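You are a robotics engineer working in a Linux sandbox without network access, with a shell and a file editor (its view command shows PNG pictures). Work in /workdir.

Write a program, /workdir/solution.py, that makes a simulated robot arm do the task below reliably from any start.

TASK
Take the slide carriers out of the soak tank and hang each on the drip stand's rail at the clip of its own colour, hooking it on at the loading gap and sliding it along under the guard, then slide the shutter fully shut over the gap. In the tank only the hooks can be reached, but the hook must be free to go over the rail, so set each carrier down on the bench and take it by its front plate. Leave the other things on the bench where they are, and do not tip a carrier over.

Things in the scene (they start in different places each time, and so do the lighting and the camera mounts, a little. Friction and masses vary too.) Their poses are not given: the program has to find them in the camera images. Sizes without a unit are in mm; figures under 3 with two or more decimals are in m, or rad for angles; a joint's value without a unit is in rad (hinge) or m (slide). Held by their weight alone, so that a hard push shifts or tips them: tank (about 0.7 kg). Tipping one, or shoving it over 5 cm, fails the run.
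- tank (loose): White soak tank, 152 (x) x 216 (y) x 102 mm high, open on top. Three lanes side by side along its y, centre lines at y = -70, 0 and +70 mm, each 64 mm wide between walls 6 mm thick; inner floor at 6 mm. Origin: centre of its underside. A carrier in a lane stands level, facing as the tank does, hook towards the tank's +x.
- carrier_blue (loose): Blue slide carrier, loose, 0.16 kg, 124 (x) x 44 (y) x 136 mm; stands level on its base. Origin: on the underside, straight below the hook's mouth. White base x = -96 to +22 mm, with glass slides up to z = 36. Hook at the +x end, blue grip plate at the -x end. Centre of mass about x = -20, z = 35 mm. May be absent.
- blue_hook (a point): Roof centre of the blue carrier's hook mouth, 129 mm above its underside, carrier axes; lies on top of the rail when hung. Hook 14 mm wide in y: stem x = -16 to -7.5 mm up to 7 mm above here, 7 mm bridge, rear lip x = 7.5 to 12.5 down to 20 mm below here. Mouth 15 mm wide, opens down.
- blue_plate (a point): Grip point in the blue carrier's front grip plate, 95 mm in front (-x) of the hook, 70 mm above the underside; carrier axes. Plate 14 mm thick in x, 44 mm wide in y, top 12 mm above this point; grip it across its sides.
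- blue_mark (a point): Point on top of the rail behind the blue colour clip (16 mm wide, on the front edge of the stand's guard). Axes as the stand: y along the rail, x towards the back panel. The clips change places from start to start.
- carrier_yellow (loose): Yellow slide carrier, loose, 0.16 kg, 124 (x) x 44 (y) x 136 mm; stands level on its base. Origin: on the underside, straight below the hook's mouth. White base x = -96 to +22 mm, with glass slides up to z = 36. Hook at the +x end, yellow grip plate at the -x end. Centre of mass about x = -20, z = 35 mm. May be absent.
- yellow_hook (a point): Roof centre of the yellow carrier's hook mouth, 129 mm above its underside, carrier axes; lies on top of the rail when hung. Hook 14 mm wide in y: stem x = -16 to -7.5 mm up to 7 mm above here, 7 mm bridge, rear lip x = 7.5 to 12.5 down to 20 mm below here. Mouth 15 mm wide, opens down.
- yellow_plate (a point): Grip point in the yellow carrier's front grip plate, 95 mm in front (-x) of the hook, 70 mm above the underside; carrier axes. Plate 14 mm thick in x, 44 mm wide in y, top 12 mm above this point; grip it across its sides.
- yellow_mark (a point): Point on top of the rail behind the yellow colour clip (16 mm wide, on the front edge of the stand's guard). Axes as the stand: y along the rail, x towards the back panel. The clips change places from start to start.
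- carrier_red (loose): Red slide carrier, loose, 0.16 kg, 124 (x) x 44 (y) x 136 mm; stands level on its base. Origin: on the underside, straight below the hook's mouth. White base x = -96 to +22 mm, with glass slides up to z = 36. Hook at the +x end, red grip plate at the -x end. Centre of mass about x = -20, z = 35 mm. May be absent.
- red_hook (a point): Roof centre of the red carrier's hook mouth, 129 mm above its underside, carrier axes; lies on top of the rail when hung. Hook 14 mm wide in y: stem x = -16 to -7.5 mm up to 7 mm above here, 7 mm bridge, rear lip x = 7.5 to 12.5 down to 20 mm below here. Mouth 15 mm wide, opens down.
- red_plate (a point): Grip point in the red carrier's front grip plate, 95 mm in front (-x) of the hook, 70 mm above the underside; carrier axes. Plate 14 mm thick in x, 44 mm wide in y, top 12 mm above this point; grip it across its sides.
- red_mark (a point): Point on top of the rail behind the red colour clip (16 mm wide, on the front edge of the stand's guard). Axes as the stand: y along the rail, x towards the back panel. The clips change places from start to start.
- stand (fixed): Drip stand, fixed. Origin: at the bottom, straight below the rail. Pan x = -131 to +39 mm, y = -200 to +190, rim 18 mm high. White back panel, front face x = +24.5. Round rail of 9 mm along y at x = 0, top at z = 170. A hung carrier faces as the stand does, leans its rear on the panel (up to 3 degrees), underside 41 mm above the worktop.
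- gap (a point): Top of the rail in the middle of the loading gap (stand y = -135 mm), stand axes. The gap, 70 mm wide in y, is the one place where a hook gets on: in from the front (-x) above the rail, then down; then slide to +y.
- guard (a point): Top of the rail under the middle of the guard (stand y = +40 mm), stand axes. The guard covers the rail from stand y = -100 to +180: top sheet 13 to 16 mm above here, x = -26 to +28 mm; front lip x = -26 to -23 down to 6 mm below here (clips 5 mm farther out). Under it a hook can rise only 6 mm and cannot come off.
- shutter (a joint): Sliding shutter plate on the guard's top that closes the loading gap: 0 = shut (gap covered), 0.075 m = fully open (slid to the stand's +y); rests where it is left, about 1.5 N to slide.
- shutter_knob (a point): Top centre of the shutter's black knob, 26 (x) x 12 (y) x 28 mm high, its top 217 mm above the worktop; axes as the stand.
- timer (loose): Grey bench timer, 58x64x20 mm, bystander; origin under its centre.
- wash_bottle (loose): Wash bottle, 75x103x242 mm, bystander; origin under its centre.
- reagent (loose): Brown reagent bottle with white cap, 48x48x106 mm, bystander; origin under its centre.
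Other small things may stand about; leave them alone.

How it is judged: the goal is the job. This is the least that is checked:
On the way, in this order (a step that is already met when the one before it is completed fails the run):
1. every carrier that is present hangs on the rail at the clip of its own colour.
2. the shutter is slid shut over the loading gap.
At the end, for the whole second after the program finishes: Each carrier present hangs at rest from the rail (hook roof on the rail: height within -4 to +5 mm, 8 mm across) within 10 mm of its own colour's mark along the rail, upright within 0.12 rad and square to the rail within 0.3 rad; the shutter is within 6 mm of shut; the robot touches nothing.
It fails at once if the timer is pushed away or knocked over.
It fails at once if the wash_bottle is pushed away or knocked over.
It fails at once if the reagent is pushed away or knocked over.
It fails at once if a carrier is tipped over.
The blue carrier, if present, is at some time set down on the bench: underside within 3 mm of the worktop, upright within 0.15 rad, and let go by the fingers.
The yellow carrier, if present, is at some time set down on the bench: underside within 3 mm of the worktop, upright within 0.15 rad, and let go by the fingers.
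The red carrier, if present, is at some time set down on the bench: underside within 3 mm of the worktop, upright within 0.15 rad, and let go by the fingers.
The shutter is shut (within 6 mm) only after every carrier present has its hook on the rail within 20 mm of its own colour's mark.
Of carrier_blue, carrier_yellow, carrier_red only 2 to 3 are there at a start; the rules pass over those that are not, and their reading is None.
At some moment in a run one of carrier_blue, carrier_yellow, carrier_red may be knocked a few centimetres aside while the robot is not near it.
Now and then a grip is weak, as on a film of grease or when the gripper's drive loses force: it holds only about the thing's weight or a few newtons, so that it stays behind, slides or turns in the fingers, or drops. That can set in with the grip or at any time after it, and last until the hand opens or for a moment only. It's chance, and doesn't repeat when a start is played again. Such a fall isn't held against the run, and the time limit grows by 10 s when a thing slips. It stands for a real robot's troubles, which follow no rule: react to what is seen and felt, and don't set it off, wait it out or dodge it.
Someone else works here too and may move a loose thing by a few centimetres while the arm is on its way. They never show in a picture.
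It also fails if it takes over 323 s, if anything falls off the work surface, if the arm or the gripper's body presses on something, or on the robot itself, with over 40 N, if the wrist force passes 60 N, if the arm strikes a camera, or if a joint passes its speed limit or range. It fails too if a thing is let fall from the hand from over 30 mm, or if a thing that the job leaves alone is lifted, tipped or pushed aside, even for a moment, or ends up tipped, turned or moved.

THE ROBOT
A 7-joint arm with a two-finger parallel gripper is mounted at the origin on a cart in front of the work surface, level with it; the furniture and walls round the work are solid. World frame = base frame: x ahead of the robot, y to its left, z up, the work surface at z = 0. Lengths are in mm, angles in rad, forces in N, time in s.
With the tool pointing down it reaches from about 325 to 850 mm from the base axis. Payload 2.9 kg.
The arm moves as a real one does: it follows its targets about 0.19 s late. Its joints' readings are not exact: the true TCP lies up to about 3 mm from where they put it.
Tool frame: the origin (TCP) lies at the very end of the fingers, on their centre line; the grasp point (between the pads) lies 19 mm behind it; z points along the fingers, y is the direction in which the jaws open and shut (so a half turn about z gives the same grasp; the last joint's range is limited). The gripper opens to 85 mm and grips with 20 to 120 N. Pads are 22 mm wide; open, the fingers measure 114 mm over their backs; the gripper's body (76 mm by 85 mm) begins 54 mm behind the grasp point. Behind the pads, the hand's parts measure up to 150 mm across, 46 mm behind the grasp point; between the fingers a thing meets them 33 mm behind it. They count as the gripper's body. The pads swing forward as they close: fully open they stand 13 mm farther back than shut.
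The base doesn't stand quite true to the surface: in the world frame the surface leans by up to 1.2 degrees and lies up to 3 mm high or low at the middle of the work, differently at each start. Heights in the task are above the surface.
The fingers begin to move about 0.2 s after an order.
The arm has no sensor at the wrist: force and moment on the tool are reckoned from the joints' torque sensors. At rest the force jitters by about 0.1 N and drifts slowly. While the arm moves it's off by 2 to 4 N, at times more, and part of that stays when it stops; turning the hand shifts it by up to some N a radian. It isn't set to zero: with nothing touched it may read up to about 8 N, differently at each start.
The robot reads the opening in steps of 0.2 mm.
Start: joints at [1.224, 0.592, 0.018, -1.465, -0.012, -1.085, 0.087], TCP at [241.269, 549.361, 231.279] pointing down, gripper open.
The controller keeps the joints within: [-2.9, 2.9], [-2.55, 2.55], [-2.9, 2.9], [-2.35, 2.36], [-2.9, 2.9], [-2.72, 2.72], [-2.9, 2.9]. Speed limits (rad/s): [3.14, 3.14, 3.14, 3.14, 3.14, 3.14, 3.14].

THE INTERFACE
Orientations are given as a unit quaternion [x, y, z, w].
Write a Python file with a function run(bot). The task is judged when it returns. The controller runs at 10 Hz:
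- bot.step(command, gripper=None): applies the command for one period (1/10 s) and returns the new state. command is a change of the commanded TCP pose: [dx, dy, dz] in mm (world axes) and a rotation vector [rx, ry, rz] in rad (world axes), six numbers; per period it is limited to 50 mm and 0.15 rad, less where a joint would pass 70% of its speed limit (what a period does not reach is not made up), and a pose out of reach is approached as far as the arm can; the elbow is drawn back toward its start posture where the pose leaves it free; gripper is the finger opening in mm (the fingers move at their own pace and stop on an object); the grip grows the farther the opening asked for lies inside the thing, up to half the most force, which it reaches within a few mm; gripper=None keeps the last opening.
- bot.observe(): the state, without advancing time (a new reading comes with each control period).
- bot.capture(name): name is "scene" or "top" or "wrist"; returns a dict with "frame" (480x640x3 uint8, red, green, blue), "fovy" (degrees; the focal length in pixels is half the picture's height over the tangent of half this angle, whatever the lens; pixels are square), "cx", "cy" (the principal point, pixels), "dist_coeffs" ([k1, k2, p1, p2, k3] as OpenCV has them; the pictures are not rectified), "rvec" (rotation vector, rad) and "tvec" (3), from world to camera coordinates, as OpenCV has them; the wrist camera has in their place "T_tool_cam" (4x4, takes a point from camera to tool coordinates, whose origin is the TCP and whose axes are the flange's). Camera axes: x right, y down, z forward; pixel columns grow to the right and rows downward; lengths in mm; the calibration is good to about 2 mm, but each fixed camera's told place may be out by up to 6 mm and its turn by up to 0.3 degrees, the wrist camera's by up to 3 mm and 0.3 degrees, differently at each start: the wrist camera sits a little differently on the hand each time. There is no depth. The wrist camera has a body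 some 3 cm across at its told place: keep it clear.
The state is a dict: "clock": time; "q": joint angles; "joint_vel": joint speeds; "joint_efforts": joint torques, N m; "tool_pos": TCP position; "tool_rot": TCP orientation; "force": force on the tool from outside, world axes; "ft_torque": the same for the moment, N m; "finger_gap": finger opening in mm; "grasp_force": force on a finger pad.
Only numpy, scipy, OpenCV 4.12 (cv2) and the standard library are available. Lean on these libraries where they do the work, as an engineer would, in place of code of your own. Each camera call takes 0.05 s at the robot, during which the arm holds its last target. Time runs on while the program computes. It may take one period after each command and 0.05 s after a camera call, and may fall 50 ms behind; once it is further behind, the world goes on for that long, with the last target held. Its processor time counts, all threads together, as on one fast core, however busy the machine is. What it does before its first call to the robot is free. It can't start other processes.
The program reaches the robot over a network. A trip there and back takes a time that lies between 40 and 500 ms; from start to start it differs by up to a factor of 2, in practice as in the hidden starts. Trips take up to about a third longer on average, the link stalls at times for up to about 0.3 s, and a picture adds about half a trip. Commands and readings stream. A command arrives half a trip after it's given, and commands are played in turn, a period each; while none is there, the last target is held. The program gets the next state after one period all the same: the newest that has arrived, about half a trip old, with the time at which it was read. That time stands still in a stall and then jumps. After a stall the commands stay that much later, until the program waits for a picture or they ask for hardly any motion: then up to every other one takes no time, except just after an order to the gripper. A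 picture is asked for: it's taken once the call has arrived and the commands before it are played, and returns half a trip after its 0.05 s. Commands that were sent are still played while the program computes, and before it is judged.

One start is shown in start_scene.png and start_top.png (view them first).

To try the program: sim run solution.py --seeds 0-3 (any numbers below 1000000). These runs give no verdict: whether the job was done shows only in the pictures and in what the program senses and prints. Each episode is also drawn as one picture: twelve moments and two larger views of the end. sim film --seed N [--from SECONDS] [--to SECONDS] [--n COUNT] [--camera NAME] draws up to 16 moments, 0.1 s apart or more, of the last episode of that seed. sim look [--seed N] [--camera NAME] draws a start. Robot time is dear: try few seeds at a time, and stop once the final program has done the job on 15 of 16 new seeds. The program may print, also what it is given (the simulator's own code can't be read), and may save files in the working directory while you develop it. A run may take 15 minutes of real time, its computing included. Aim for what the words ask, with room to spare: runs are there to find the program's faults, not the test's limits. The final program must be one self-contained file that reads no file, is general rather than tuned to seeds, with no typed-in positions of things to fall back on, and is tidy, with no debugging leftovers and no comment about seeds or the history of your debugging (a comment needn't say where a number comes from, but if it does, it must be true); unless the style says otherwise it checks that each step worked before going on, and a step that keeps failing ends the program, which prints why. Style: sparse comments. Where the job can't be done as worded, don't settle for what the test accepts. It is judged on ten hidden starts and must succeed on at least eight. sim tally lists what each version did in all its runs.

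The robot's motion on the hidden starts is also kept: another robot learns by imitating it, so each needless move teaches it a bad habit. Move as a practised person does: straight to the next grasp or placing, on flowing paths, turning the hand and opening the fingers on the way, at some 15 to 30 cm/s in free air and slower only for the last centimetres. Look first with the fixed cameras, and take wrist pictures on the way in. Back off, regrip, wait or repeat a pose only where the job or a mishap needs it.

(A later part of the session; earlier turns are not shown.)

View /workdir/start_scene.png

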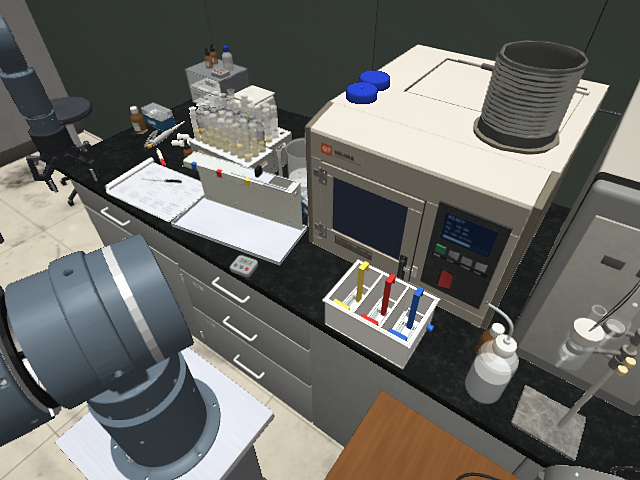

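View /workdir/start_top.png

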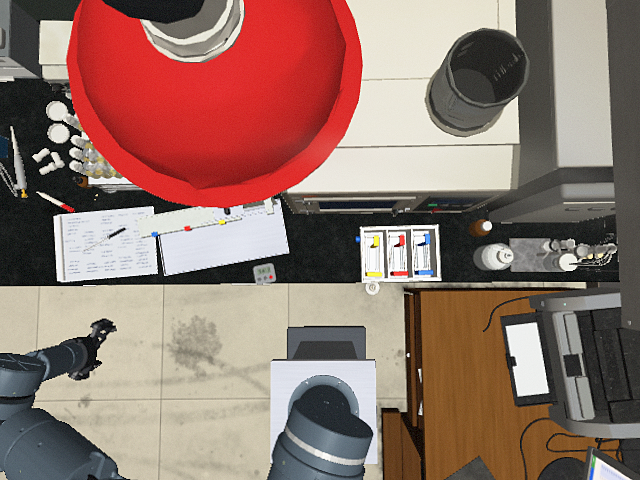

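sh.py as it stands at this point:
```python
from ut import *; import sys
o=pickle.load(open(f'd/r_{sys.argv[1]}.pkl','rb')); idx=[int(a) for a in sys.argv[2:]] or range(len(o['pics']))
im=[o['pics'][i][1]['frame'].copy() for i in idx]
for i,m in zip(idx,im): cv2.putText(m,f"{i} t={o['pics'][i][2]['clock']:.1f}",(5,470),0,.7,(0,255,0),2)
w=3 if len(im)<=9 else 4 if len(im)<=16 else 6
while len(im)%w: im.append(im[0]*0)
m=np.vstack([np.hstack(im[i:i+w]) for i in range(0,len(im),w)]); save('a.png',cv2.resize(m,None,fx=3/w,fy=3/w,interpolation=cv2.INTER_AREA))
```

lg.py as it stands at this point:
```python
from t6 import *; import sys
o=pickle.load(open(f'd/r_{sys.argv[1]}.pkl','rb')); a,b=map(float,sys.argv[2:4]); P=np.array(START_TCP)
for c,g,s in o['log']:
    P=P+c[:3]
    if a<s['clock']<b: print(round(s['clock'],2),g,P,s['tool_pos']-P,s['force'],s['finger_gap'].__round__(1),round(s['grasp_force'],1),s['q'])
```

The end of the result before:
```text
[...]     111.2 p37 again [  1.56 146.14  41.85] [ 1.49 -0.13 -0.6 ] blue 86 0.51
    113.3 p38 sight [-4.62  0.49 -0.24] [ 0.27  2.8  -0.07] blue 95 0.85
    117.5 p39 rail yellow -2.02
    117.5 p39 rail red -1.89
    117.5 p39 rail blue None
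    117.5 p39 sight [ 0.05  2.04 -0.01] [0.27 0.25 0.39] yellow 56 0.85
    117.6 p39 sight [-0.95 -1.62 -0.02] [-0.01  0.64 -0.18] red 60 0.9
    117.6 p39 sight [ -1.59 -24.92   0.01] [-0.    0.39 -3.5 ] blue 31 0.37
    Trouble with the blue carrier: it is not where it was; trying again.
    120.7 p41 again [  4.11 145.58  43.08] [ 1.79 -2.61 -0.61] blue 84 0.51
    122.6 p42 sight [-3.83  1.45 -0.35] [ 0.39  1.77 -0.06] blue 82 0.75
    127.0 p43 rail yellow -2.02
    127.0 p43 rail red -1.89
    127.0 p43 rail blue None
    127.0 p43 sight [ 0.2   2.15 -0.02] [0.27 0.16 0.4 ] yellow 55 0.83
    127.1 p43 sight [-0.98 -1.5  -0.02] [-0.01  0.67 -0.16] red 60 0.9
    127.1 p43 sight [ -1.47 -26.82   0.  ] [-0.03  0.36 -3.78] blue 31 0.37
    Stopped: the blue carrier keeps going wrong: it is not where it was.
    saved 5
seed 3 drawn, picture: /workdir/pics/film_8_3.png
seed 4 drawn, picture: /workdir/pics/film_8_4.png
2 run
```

```bash
cd /workdir; python3 sh.py 4 13 19 20 21 28 29 30 31 35; cp a.png b.png; python3 sh.py 5 13 14 27; python3 lg.py 4 70.7 74.5; echo; python3 lg.py 5 53.3 56.3; echo;  python3 lg.py 4 102.8 106
```

View /workdir/b.png

View /workdir/a.png

```text
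70.72 None [430.61  -4.13  93.19] [ 0.44  0.01 -0.02] [ 3.81 -0.86  1.03] 62.0 0.0 [ 0.2   0.51 -0.11 -2.27  0.33 -0.09 -0.21]
71.1 None [431.68  -4.43  90.02] [-1.61  0.22  3.04] [ 3.8  -1.03  1.22] 62.0 0.0 [ 0.2   0.51 -0.11 -2.27  0.33 -0.09 -0.22]
71.2 None [433.63  -4.84  84.04] [-3.59  0.66  9.01] [ 3.79 -1.    1.22] 62.0 0.0 [ 0.2   0.51 -0.11 -2.27  0.33 -0.09 -0.22]
71.3 None [436.07  -5.13  76.12] [-6.14  1.08 16.83] [ 3.5  -1.17  1.54] 62.0 0.0 [ 0.2   0.51 -0.11 -2.27  0.34 -0.09 -0.22]
71.39 None [438.24  -5.17  68.69] [-6.41  1.79 21.55] [ 1.13 -1.01  2.42] 62.0 0.0 [ 0.19  0.51 -0.1  -2.27  0.34 -0.09 -0.23]
71.5 None [440.17  -5.12  61.93] [-4.38  1.59 19.88] [ 0.95 -1.36  2.59] 62.0 0.0 [ 0.17  0.54 -0.08 -2.27  0.34 -0.06 -0.24]
71.6 None [442.03  -5.07  55.4 ] [-5.16  0.69 16.86] [ 1.41 -0.75  2.66] 62.0 0.0 [ 0.16  0.56 -0.07 -2.27  0.35 -0.04 -0.24]
71.7 None [443.52  -5.03  50.17] [-5.26 -0.03 14.15] [ 1.57 -0.67  2.77] 62.0 0.0 [ 0.14  0.58 -0.05 -2.27  0.35 -0.02 -0.25]
71.79 None [444.26  -5.01  47.58] [-4.45 -0.28 10.85] [ 0.71 -0.69  2.59] 62.0 0.0 [ 0.13  0.59 -0.04 -2.27  0.35 -0.01 -0.25]
71.79 None [444.42  -5.    47.03] [-4.61 -0.29 11.4 ] [ 0.71 -0.69  2.59] 62.0 0.0 [ 0.13  0.59 -0.04 -2.27  0.35 -0.01 -0.25]
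72.0 30 [444.42  -5.    47.03] [-2.75 -0.35  1.77] [ 0.89 -1.1   2.93] 62.0 0.0 [ 0.12  0.61 -0.03 -2.27  0.36  0.02 -0.26]
72.1 30 [444.42  -5.    47.03] [-2.33 -0.34  0.53] [ 0.63 -1.29  3.32] 62.0 0.0 [ 0.12  0.62 -0.02 -2.27  0.36  0.02 -0.26]
72.19 30 [444.25  -5.01  47.61] [-1.59 -0.25 -0.09] [ 0.68 -1.38  3.09] 62.0 0.0 [ 0.12  0.62 -0.02 -2.27  0.36  0.02 -0.26]
72.29 30 [444.25  -5.01  47.61] [-1.35 -0.14 -0.27] [ 0.42 -1.29  3.13] 62.0 0.0 [ 0.12  0.62 -0.02 -2.27  0.36  0.02 -0.26]
72.39 30 [444.25  -5.01  47.61] [-1.46 -0.12 -0.55] [ 0.56 -1.29  3.06] 52.6 0.0 [ 0.12  0.62 -0.02 -2.27  0.36  0.02 -0.26]
72.5 30 [444.25  -5.01  47.61] [-1.36 -0.18 -0.23] [ 0.73 -1.2   2.16] 43.0 61.4 [ 0.12  0.62 -0.02 -2.27  0.36  0.02 -0.26]
72.59 None [443.93  -5.06  50.96] [-1.09 -0.08 -3.77] [-4.13  1.18 21.4 ] 43.0 64.2 [ 0.12  0.62 -0.02 -2.27  0.36  0.02 -0.26]
72.69 None [442.31  -4.99  48.58] [ 0.56 -0.15 -1.37] [-1.95 -0.12 14.23] 43.0 62.9 [ 0.12  0.62 -0.02 -2.27  0.36  0.02 -0.26]
72.79 None [442.61  -5.09  48.98] [ 0.25 -0.06 -1.78] [-1.46 -0.22 13.13] 43.0 62.9 [ 0.12  0.62 -0.02 -2.27  0.36  0.02 -0.26]
72.9 None [442.84  -5.16  49.28] [ 0.02  0.01 -2.08] [-1.32 -0.3  12.94] 43.0 62.9 [ 0.12  0.62 -0.02 -2.27  0.36  0.02 -0.27]
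73.0 None [442.91  -5.18  49.38] [-0.05  0.03 -2.18] [-0.81 -0.44 12.66] 43.0 62.9 [ 0.12  0.62 -0.02 -2.27  0.36  0.02 -0.27]
73.1 62 [442.91  -5.18  49.38] [-0.05  0.04 -2.18] [-0.33 -0.62 12.36] 43.0 62.8 [ 0.12  0.62 -0.02 -2.27  0.36  0.02 -0.27]
73.19 62 [442.91  -5.18  49.38] [-0.05  0.04 -2.18] [-0.13 -0.64 12.28] 43.0 62.8 [ 0.12  0.62 -0.02 -2.27  0.36  0.02 -0.27]
73.3 62 [442.91  -5.18  49.38] [-0.06  0.04 -2.18] [ 0.09 -0.75 12.14] 43.0 62.8 [ 0.12  0.62 -0.02 -2.27  0.37  0.02 -0.27]
73.39 62 [442.91  -5.18  49.38] [-1.02  0.13 -2.74] [ 0.44 -1.21  2.15] 52.4 0.0 [ 0.12  0.62 -0.02 -2.27  0.37  0.02 -0.27]
73.5 None [442.07  -5.2   52.35] [ 0.08  0.23 -5.52] [ 0.94 -1.39  2.08] 62.0 0.0 [ 0.12  0.62 -0.02 -2.27  0.37  0.02 -0.27]
73.6 None [440.39  -5.25  58.23] [  1.85   0.21 -11.33] [ 1.27 -1.58  2.19] 62.0 0.0 [ 0.12  0.62 -0.02 -2.27  0.37  0.02 -0.27]
73.69 None [437.63  -5.32  67.91] [  4.84   0.26 -20.5 ] [ 1.24 -1.38  1.45] 62.0 0.0 [ 0.12  0.62 -0.02 -2.27  0.37  0.02 -0.27]
73.79 None [434.05  -5.42  80.55] [  6.74  -1.16 -29.58] [ 1.2  -1.02 -0.37] 62.0 0.0 [ 0.12  0.61 -0.03 -2.27  0.37  0.01 -0.27]
73.89 None [430.1   -5.52  95.43] [  9.23  -1.53 -37.28] [ 1.91 -1.09 -0.95] 62.0 0.0 [ 0.13  0.59 -0.04 -2.27  0.37 -0.01 -0.27]
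74.0 None [426.18  -5.57 113.44] [ 10.07  -0.94 -44.2 ] [ 1.35 -1.5  -1.29] 62.0 0.0 [ 0.15  0.56 -0.06 -2.27  0.37 -0.04 -0.27]
74.1 None [422.83  -5.54 135.11] [ 10.94  -0.31 -52.68] [ 1.88 -0.78 -1.5 ] 62.0 0.0 [ 0.17  0.53 -0.09 -2.27  0.37 -0.07 -0.26]
74.19 85 [420.33  -5.42 159.12] [  9.92  -0.19 -62.89] [ 2.32 -0.82 -0.98] 62.0 0.0 [ 0.2   0.5  -0.12 -2.26  0.36 -0.11 -0.25]
74.3 85 [418.26  -5.27 183.77] [  7.82  -0.2  -68.07] [ 2.76 -1.94 -1.47] 62.0 0.0 [ 0.24  0.46 -0.17 -2.25  0.35 -0.17 -0.23]
74.4 85 [416.29  -5.11 207.86] [  6.65   0.06 -70.93] [ 2.33 -1.93 -0.73] 62.0 0.0 [ 0.29  0.42 -0.23 -2.23  0.32 -0.23 -0.2 ]
74.49 85 [414.51  -4.97 229.79] [  6.15   0.51 -71.5 ] [ 1.86 -1.43 -0.35] 71.2 0.0 [ 0.35  0.39 -0.28 -2.21  0.29 -0.3  -0.17]

53.32 None [439.83 -15.77  67.36] [-3.35  1.96 23.88] [-4.12  3.41  0.88] 62.0 0.0 [ 0.19  0.53 -0.13 -2.23  0.31 -0.14 -0.22]
53.42 None [441.49 -15.79  60.8 ] [-3.45  1.46 21.03] [-3.51  2.9   0.64] 62.0 0.0 [ 0.18  0.55 -0.12 -2.23  0.31 -0.12 -0.22]
53.52 None [442.82 -15.81  55.56] [-4.52  0.51 17.39] [-3.66  3.11  1.21] 62.0 0.0 [ 0.16  0.57 -0.1  -2.23  0.32 -0.1  -0.23]
53.62 None [443.47 -15.82  52.96] [-4.07 -0.02 12.73] [-3.92  3.4   1.04] 62.0 0.0 [ 0.15  0.59 -0.09 -2.23  0.32 -0.08 -0.24]
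53.72 None [443.61 -15.83  52.42] [-2.68 -0.16  7.32] [-4.37  3.49  0.  ] 62.0 0.0 [ 0.14  0.6  -0.08 -2.23  0.33 -0.07 -0.24]
53.82 30 [443.61 -15.83  52.42] [-1.92 -0.22  2.93] [-4.31  3.76 -0.25] 62.0 0.0 [ 0.14  0.61 -0.07 -2.23  0.33 -0.06 -0.25]
53.92 30 [443.61 -15.83  52.42] [-1.55 -0.25  0.74] [-4.39  3.69  0.2 ] 62.0 0.0 [ 0.13  0.62 -0.07 -2.23  0.33 -0.05 -0.25]
54.01 30 [443.46 -15.82  53.  ] [-1.09 -0.21 -0.34] [-4.58  3.58  0.09] 62.0 0.0 [ 0.13  0.62 -0.07 -2.23  0.33 -0.05 -0.25]
54.12 30 [443.46 -15.82  53.  ] [-0.92 -0.13 -0.34] [-4.64  3.6  -0.12] 48.8 0.0 [ 0.13  0.62 -0.07 -2.23  0.34 -0.05 -0.25]
54.22 30 [443.46 -15.82  53.  ] [-0.83 -0.05 -0.18] [-11.65   4.68  31.35] 43.0 65.1 [ 0.13  0.62 -0.07 -2.23  0.34 -0.05 -0.25]
54.32 None [443.35 -15.82  56.36] [-0.72 -0.13 -3.48] [-4.96  3.94  5.43] 43.0 61.9 [ 0.13  0.62 -0.07 -2.23  0.34 -0.05 -0.26]
54.41 None [443.16 -15.81  61.91] [-0.69 -0.04 -9.28] [-3.84  3.23  0.15] 43.8 14.1 [ 0.13  0.62 -0.07 -2.23  0.34 -0.05 -0.26]
54.52 None [442.97 -15.8   67.46] [ -0.68  -0.   -14.87] [-4.35  3.31 -0.6 ] 44.0 6.3 [ 0.13  0.62 -0.07 -2.23  0.34 -0.05 -0.26]
54.62 None [442.87 -15.8   70.25] [ -2.89  -1.15 -17.13] [-3.51  3.73 -2.89] 44.0 6.0 [ 0.14  0.62 -0.08 -2.23  0.34 -0.06 -0.26]
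54.72 None [442.85 -15.8   70.82] [ -3.66  -1.7  -12.23] [-4.76  4.46 -3.11] 44.0 5.1 [ 0.15  0.61 -0.09 -2.23  0.34 -0.08 -0.26]
54.82 None [442.85 -15.8   70.82] [-0.99 -1.13 -5.25] [-4.91  3.44 -2.7 ] 44.0 4.1 [ 0.15  0.59 -0.1  -2.22  0.34 -0.09 -0.25]
54.92 None [442.85 -15.8   70.82] [ 0.14 -0.36 -1.32] [-5.64  3.2  -3.17] 43.8 6.1 [ 0.16  0.59 -0.1  -2.22  0.34 -0.1  -0.25]
55.01 None [442.85 -15.8   70.82] [ 0.13  0.01 -0.36] [-5.24  3.33 -3.24] 43.8 6.2 [ 0.16  0.58 -0.11 -2.22  0.34 -0.1  -0.25]
55.33 None [443.76 -15.72  71.86] [-0.97 -0.1  -1.17] [-5.1   3.46 -3.51] 43.8 6.2 [ 0.16  0.58 -0.11 -2.22  0.34 -0.11 -0.25]
55.42 None [444.45 -15.66  72.64] [-1.65 -0.19 -1.91] [-5.18  3.53 -3.58] 43.8 6.2 [ 0.16  0.58 -0.11 -2.21  0.34 -0.11 -0.25]
55.52 None [444.67 -15.64  72.9 ] [-1.76 -0.21 -1.95] [-5.56  3.38 -3.38] 43.8 6.2 [ 0.16  0.58 -0.11 -2.21  0.34 -0.11 -0.25]
55.62 62 [444.67 -15.64  72.9 ] [-1.34 -0.19 -1.55] [-5.77  3.33 -3.26] 43.8 6.2 [ 0.17  0.58 -0.11 -2.21  0.34 -0.11 -0.25]
55.73 62 [444.67 -15.64  72.9 ] [-0.44 -0.1  -0.56] [-5.83  3.28 -3.23] 43.8 6.2 [ 0.17  0.58 -0.11 -2.21  0.34 -0.11 -0.25]
55.82 62 [444.67 -15.64  72.9 ] [ 0.08 -0.06  0.04] [-5.95  3.44 -3.32] 43.8 6.2 [ 0.17  0.58 -0.11 -2.21  0.34 -0.11 -0.26]
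55.92 62 [444.67 -15.64  72.9 ] [0.39 0.   0.24] [-5.61  3.76 -2.49] 55.7 0.0 [ 0.17  0.58 -0.11 -2.21  0.34 -0.11 -0.26]
56.02 None [443.6  -15.64  75.08] [ 1.34  0.05 -1.93] [-5.58  3.65 -2.65] 62.0 0.0 [ 0.17  0.58 -0.11 -2.21  0.34 -0.12 -0.26]
56.12 None [441.46 -15.64  79.42] [ 3.36 -0.   -6.26] [-5.15  3.65 -2.58] 62.0 0.0 [ 0.17  0.58 -0.11 -2.21  0.34 -0.12 -0.26]
56.23 None [438.25 -15.64  85.93] [  5.68  -0.06 -12.44] [-4.85  3.61 -3.2 ] 62.0 0.0 [ 0.17  0.58 -0.12 -2.21  0.34 -0.12 -0.26]

103.03 None [469.3  457.19 135.74] [ 0.57 -0.1   2.89] [0.76 0.17 1.8 ] 54.9 0.0 [ 1.11  0.76 -0.22 -1.64 -0.18 -0.54  1.01]
103.13 None [470.52 456.8  131.33] [-0.63  0.16  7.01] [1.08 0.19 1.78] 54.9 0.0 [ 1.11  0.77 -0.22 -1.64 -0.18 -0.54  1.01]
103.24 None [472.41 456.56 124.79] [-2.22 -0.62 12.32] [0.81 1.28 2.17] 54.9 0.0 [ 1.11  0.77 -0.22 -1.64 -0.17 -0.54  1.  ]
103.33 None [474.41 456.63 118.14] [-2.24 -4.43 15.87] [1.37 0.2  2.81] 54.9 0.0 [ 1.1   0.77 -0.22 -1.64 -0.17 -0.54  1.  ]
103.44 None [476.2  456.85 112.33] [-4.63 -4.84 13.76] [1.59 0.05 2.49] 54.9 0.0 [ 1.09  0.78 -0.21 -1.64 -0.16 -0.53  0.99]
103.54 None [477.55 457.03 107.99] [-5.1  -4.98 10.69] [ 1.44 -1.    2.31] 54.9 0.0 [ 1.08  0.79 -0.2  -1.64 -0.16 -0.53  0.98]
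103.64 None [478.19 457.11 105.92] [-3.21 -3.14  7.49] [ 1.25 -1.19  3.18] 54.9 0.0 [ 1.08  0.8  -0.2  -1.63 -0.16 -0.52  0.98]
103.74 None [478.32 457.13 105.5 ] [-1.86 -2.01  3.46] [ 1.04 -1.05  2.89] 54.9 0.0 [ 1.08  0.81 -0.2  -1.63 -0.16 -0.51  0.98]
103.84 30 [478.32 457.13 105.5 ] [-1.03 -1.31  0.93] [ 1.23 -1.4   2.92] 54.9 0.0 [ 1.08  0.81 -0.2  -1.63 -0.16 -0.51  0.98]
103.93 30 [478.32 457.13 105.5 ] [-0.66 -0.53  0.14] [ 1.5  -1.44  2.77] 54.9 0.0 [ 1.07  0.82 -0.2  -1.63 -0.16 -0.51  0.98]
104.04 30 [478.14 457.1  106.07] [-0.31  0.28 -0.45] [ 1.57 -1.55  2.67] 51.5 0.0 [ 1.08  0.82 -0.2  -1.63 -0.15 -0.51  0.98]
104.14 30 [478.14 457.1  106.07] [-0.7   0.61 -0.44] [ 0.66 -2.39  3.25] 42.2 60.6 [ 1.08  0.82 -0.2  -1.63 -0.15 -0.51  0.98]
104.24 None [477.75 457.   106.91] [-0.32  0.79 -1.33] [-0.7  -2.58  4.29] 42.2 60.8 [ 1.08  0.82 -0.2  -1.63 -0.15 -0.51  0.98]
104.34 None [477.15 456.84 108.24] [ 0.28  1.05 -2.66] [-1.68 -3.82  4.7 ] 42.2 60.9 [ 1.08  0.82 -0.2  -1.63 -0.15 -0.51  0.97]
104.44 None [476.63 456.66 109.15] [ 1.02  2.15 -3.25] [-8.5  -4.1   7.76] 42.2 61.4 [ 1.07  0.82 -0.2  -1.62 -0.15 -0.51  0.97]
104.53 None [476.47 456.54 109.05] [ 1.2   2.17 -3.21] [-10.6   -3.25  13.55] 42.2 62.1 [ 1.07  0.82 -0.19 -1.62 -0.14 -0.52  0.97]
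104.64 None [476.47 456.5  108.82] [ 1.01  2.22 -3.29] [-11.74  -3.29  18.12] 42.2 62.6 [ 1.06  0.82 -0.19 -1.61 -0.14 -0.53  0.96]
104.73 None [476.58 458.49 106.71] [ 0.77  0.21 -1.38] [-12.46  -2.84  20.83] 42.2 62.9 [ 1.06  0.82 -0.18 -1.61 -0.14 -0.53  0.96]
104.84 55 [476.58 458.49 106.71] [ 0.71  0.27 -1.45] [-12.04  -3.46  20.07] 42.2 62.8 [ 1.06  0.82 -0.18 -1.61 -0.14 -0.54  0.95]
104.93 55 [476.58 458.49 106.71] [ 0.68  0.48 -1.41] [-11.48  -5.36  17.14] 42.2 62.5 [ 1.06  0.82 -0.18 -1.61 -0.14 -0.54  0.95]
105.04 55 [476.58 458.49 106.71] [ 1.47  1.23 -1.28] [ 2.83 -0.65  1.9 ] 45.9 0.0 [ 1.06  0.82 -0.18 -1.61 -0.14 -0.54  0.95]
105.14 55 [476.58 458.49 106.71] [ 2.2   1.37 -0.96] [ 2.16 -1.84  1.44] 54.9 0.0 [ 1.06  0.82 -0.18 -1.6  -0.14 -0.54  0.95]
105.24 None [475.74 458.38 109.69] [ 2.36  0.94 -4.13] [ 2.75 -0.83  1.4 ] 54.9 0.0 [ 1.06  0.82 -0.18 -1.6  -0.14 -0.54  0.95]
105.33 None [474.07 458.18 115.6 ] [  3.43  -0.02 -10.22] [ 3.21 -0.4   1.42] 54.9 0.0 [ 1.06  0.82 -0.18 -1.6  -0.14 -0.54  0.95]
105.44 None [471.32 457.84 125.34] [  4.94  -1.14 -20.36] [3.18 0.21 0.47] 54.9 0.0 [ 1.06  0.82 -0.18 -1.6  -0.14 -0.55  0.95]
105.53 None [467.73 457.41 138.02] [  7.86  -1.84 -29.93] [ 3.01 -0.13 -0.69] 54.9 0.0 [ 1.06  0.81 -0.18 -1.6  -0.13 -0.56  0.95]
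105.64 None [463.5  457.08 152.9 ] [ 11.49  -2.05 -33.56] [ 3.57 -1.03 -1.78] 54.9 0.0 [ 1.06  0.79 -0.18 -1.6  -0.13 -0.57  0.95]
105.74 None [458.38 457.27 170.61] [ 12.7   -0.26 -38.27] [ 2.73 -0.88 -1.31] 54.9 0.0 [ 1.06  0.77 -0.18 -1.6  -0.13 -0.59  0.95]
105.83 None [452.24 458.41 191.37] [ 13.27   0.02 -46.18] [ 2.48 -1.05 -0.74] 54.9 0.0 [ 1.07  0.75 -0.18 -1.6  -0.13 -0.62  0.95]
105.94 85 [445.63 460.39 213.3 ] [ 12.37  -2.21 -51.54] [ 1.95 -1.09 -1.08] 54.9 0.0 [ 1.08  0.72 -0.18 -1.6  -0.13 -0.65  0.95]
```

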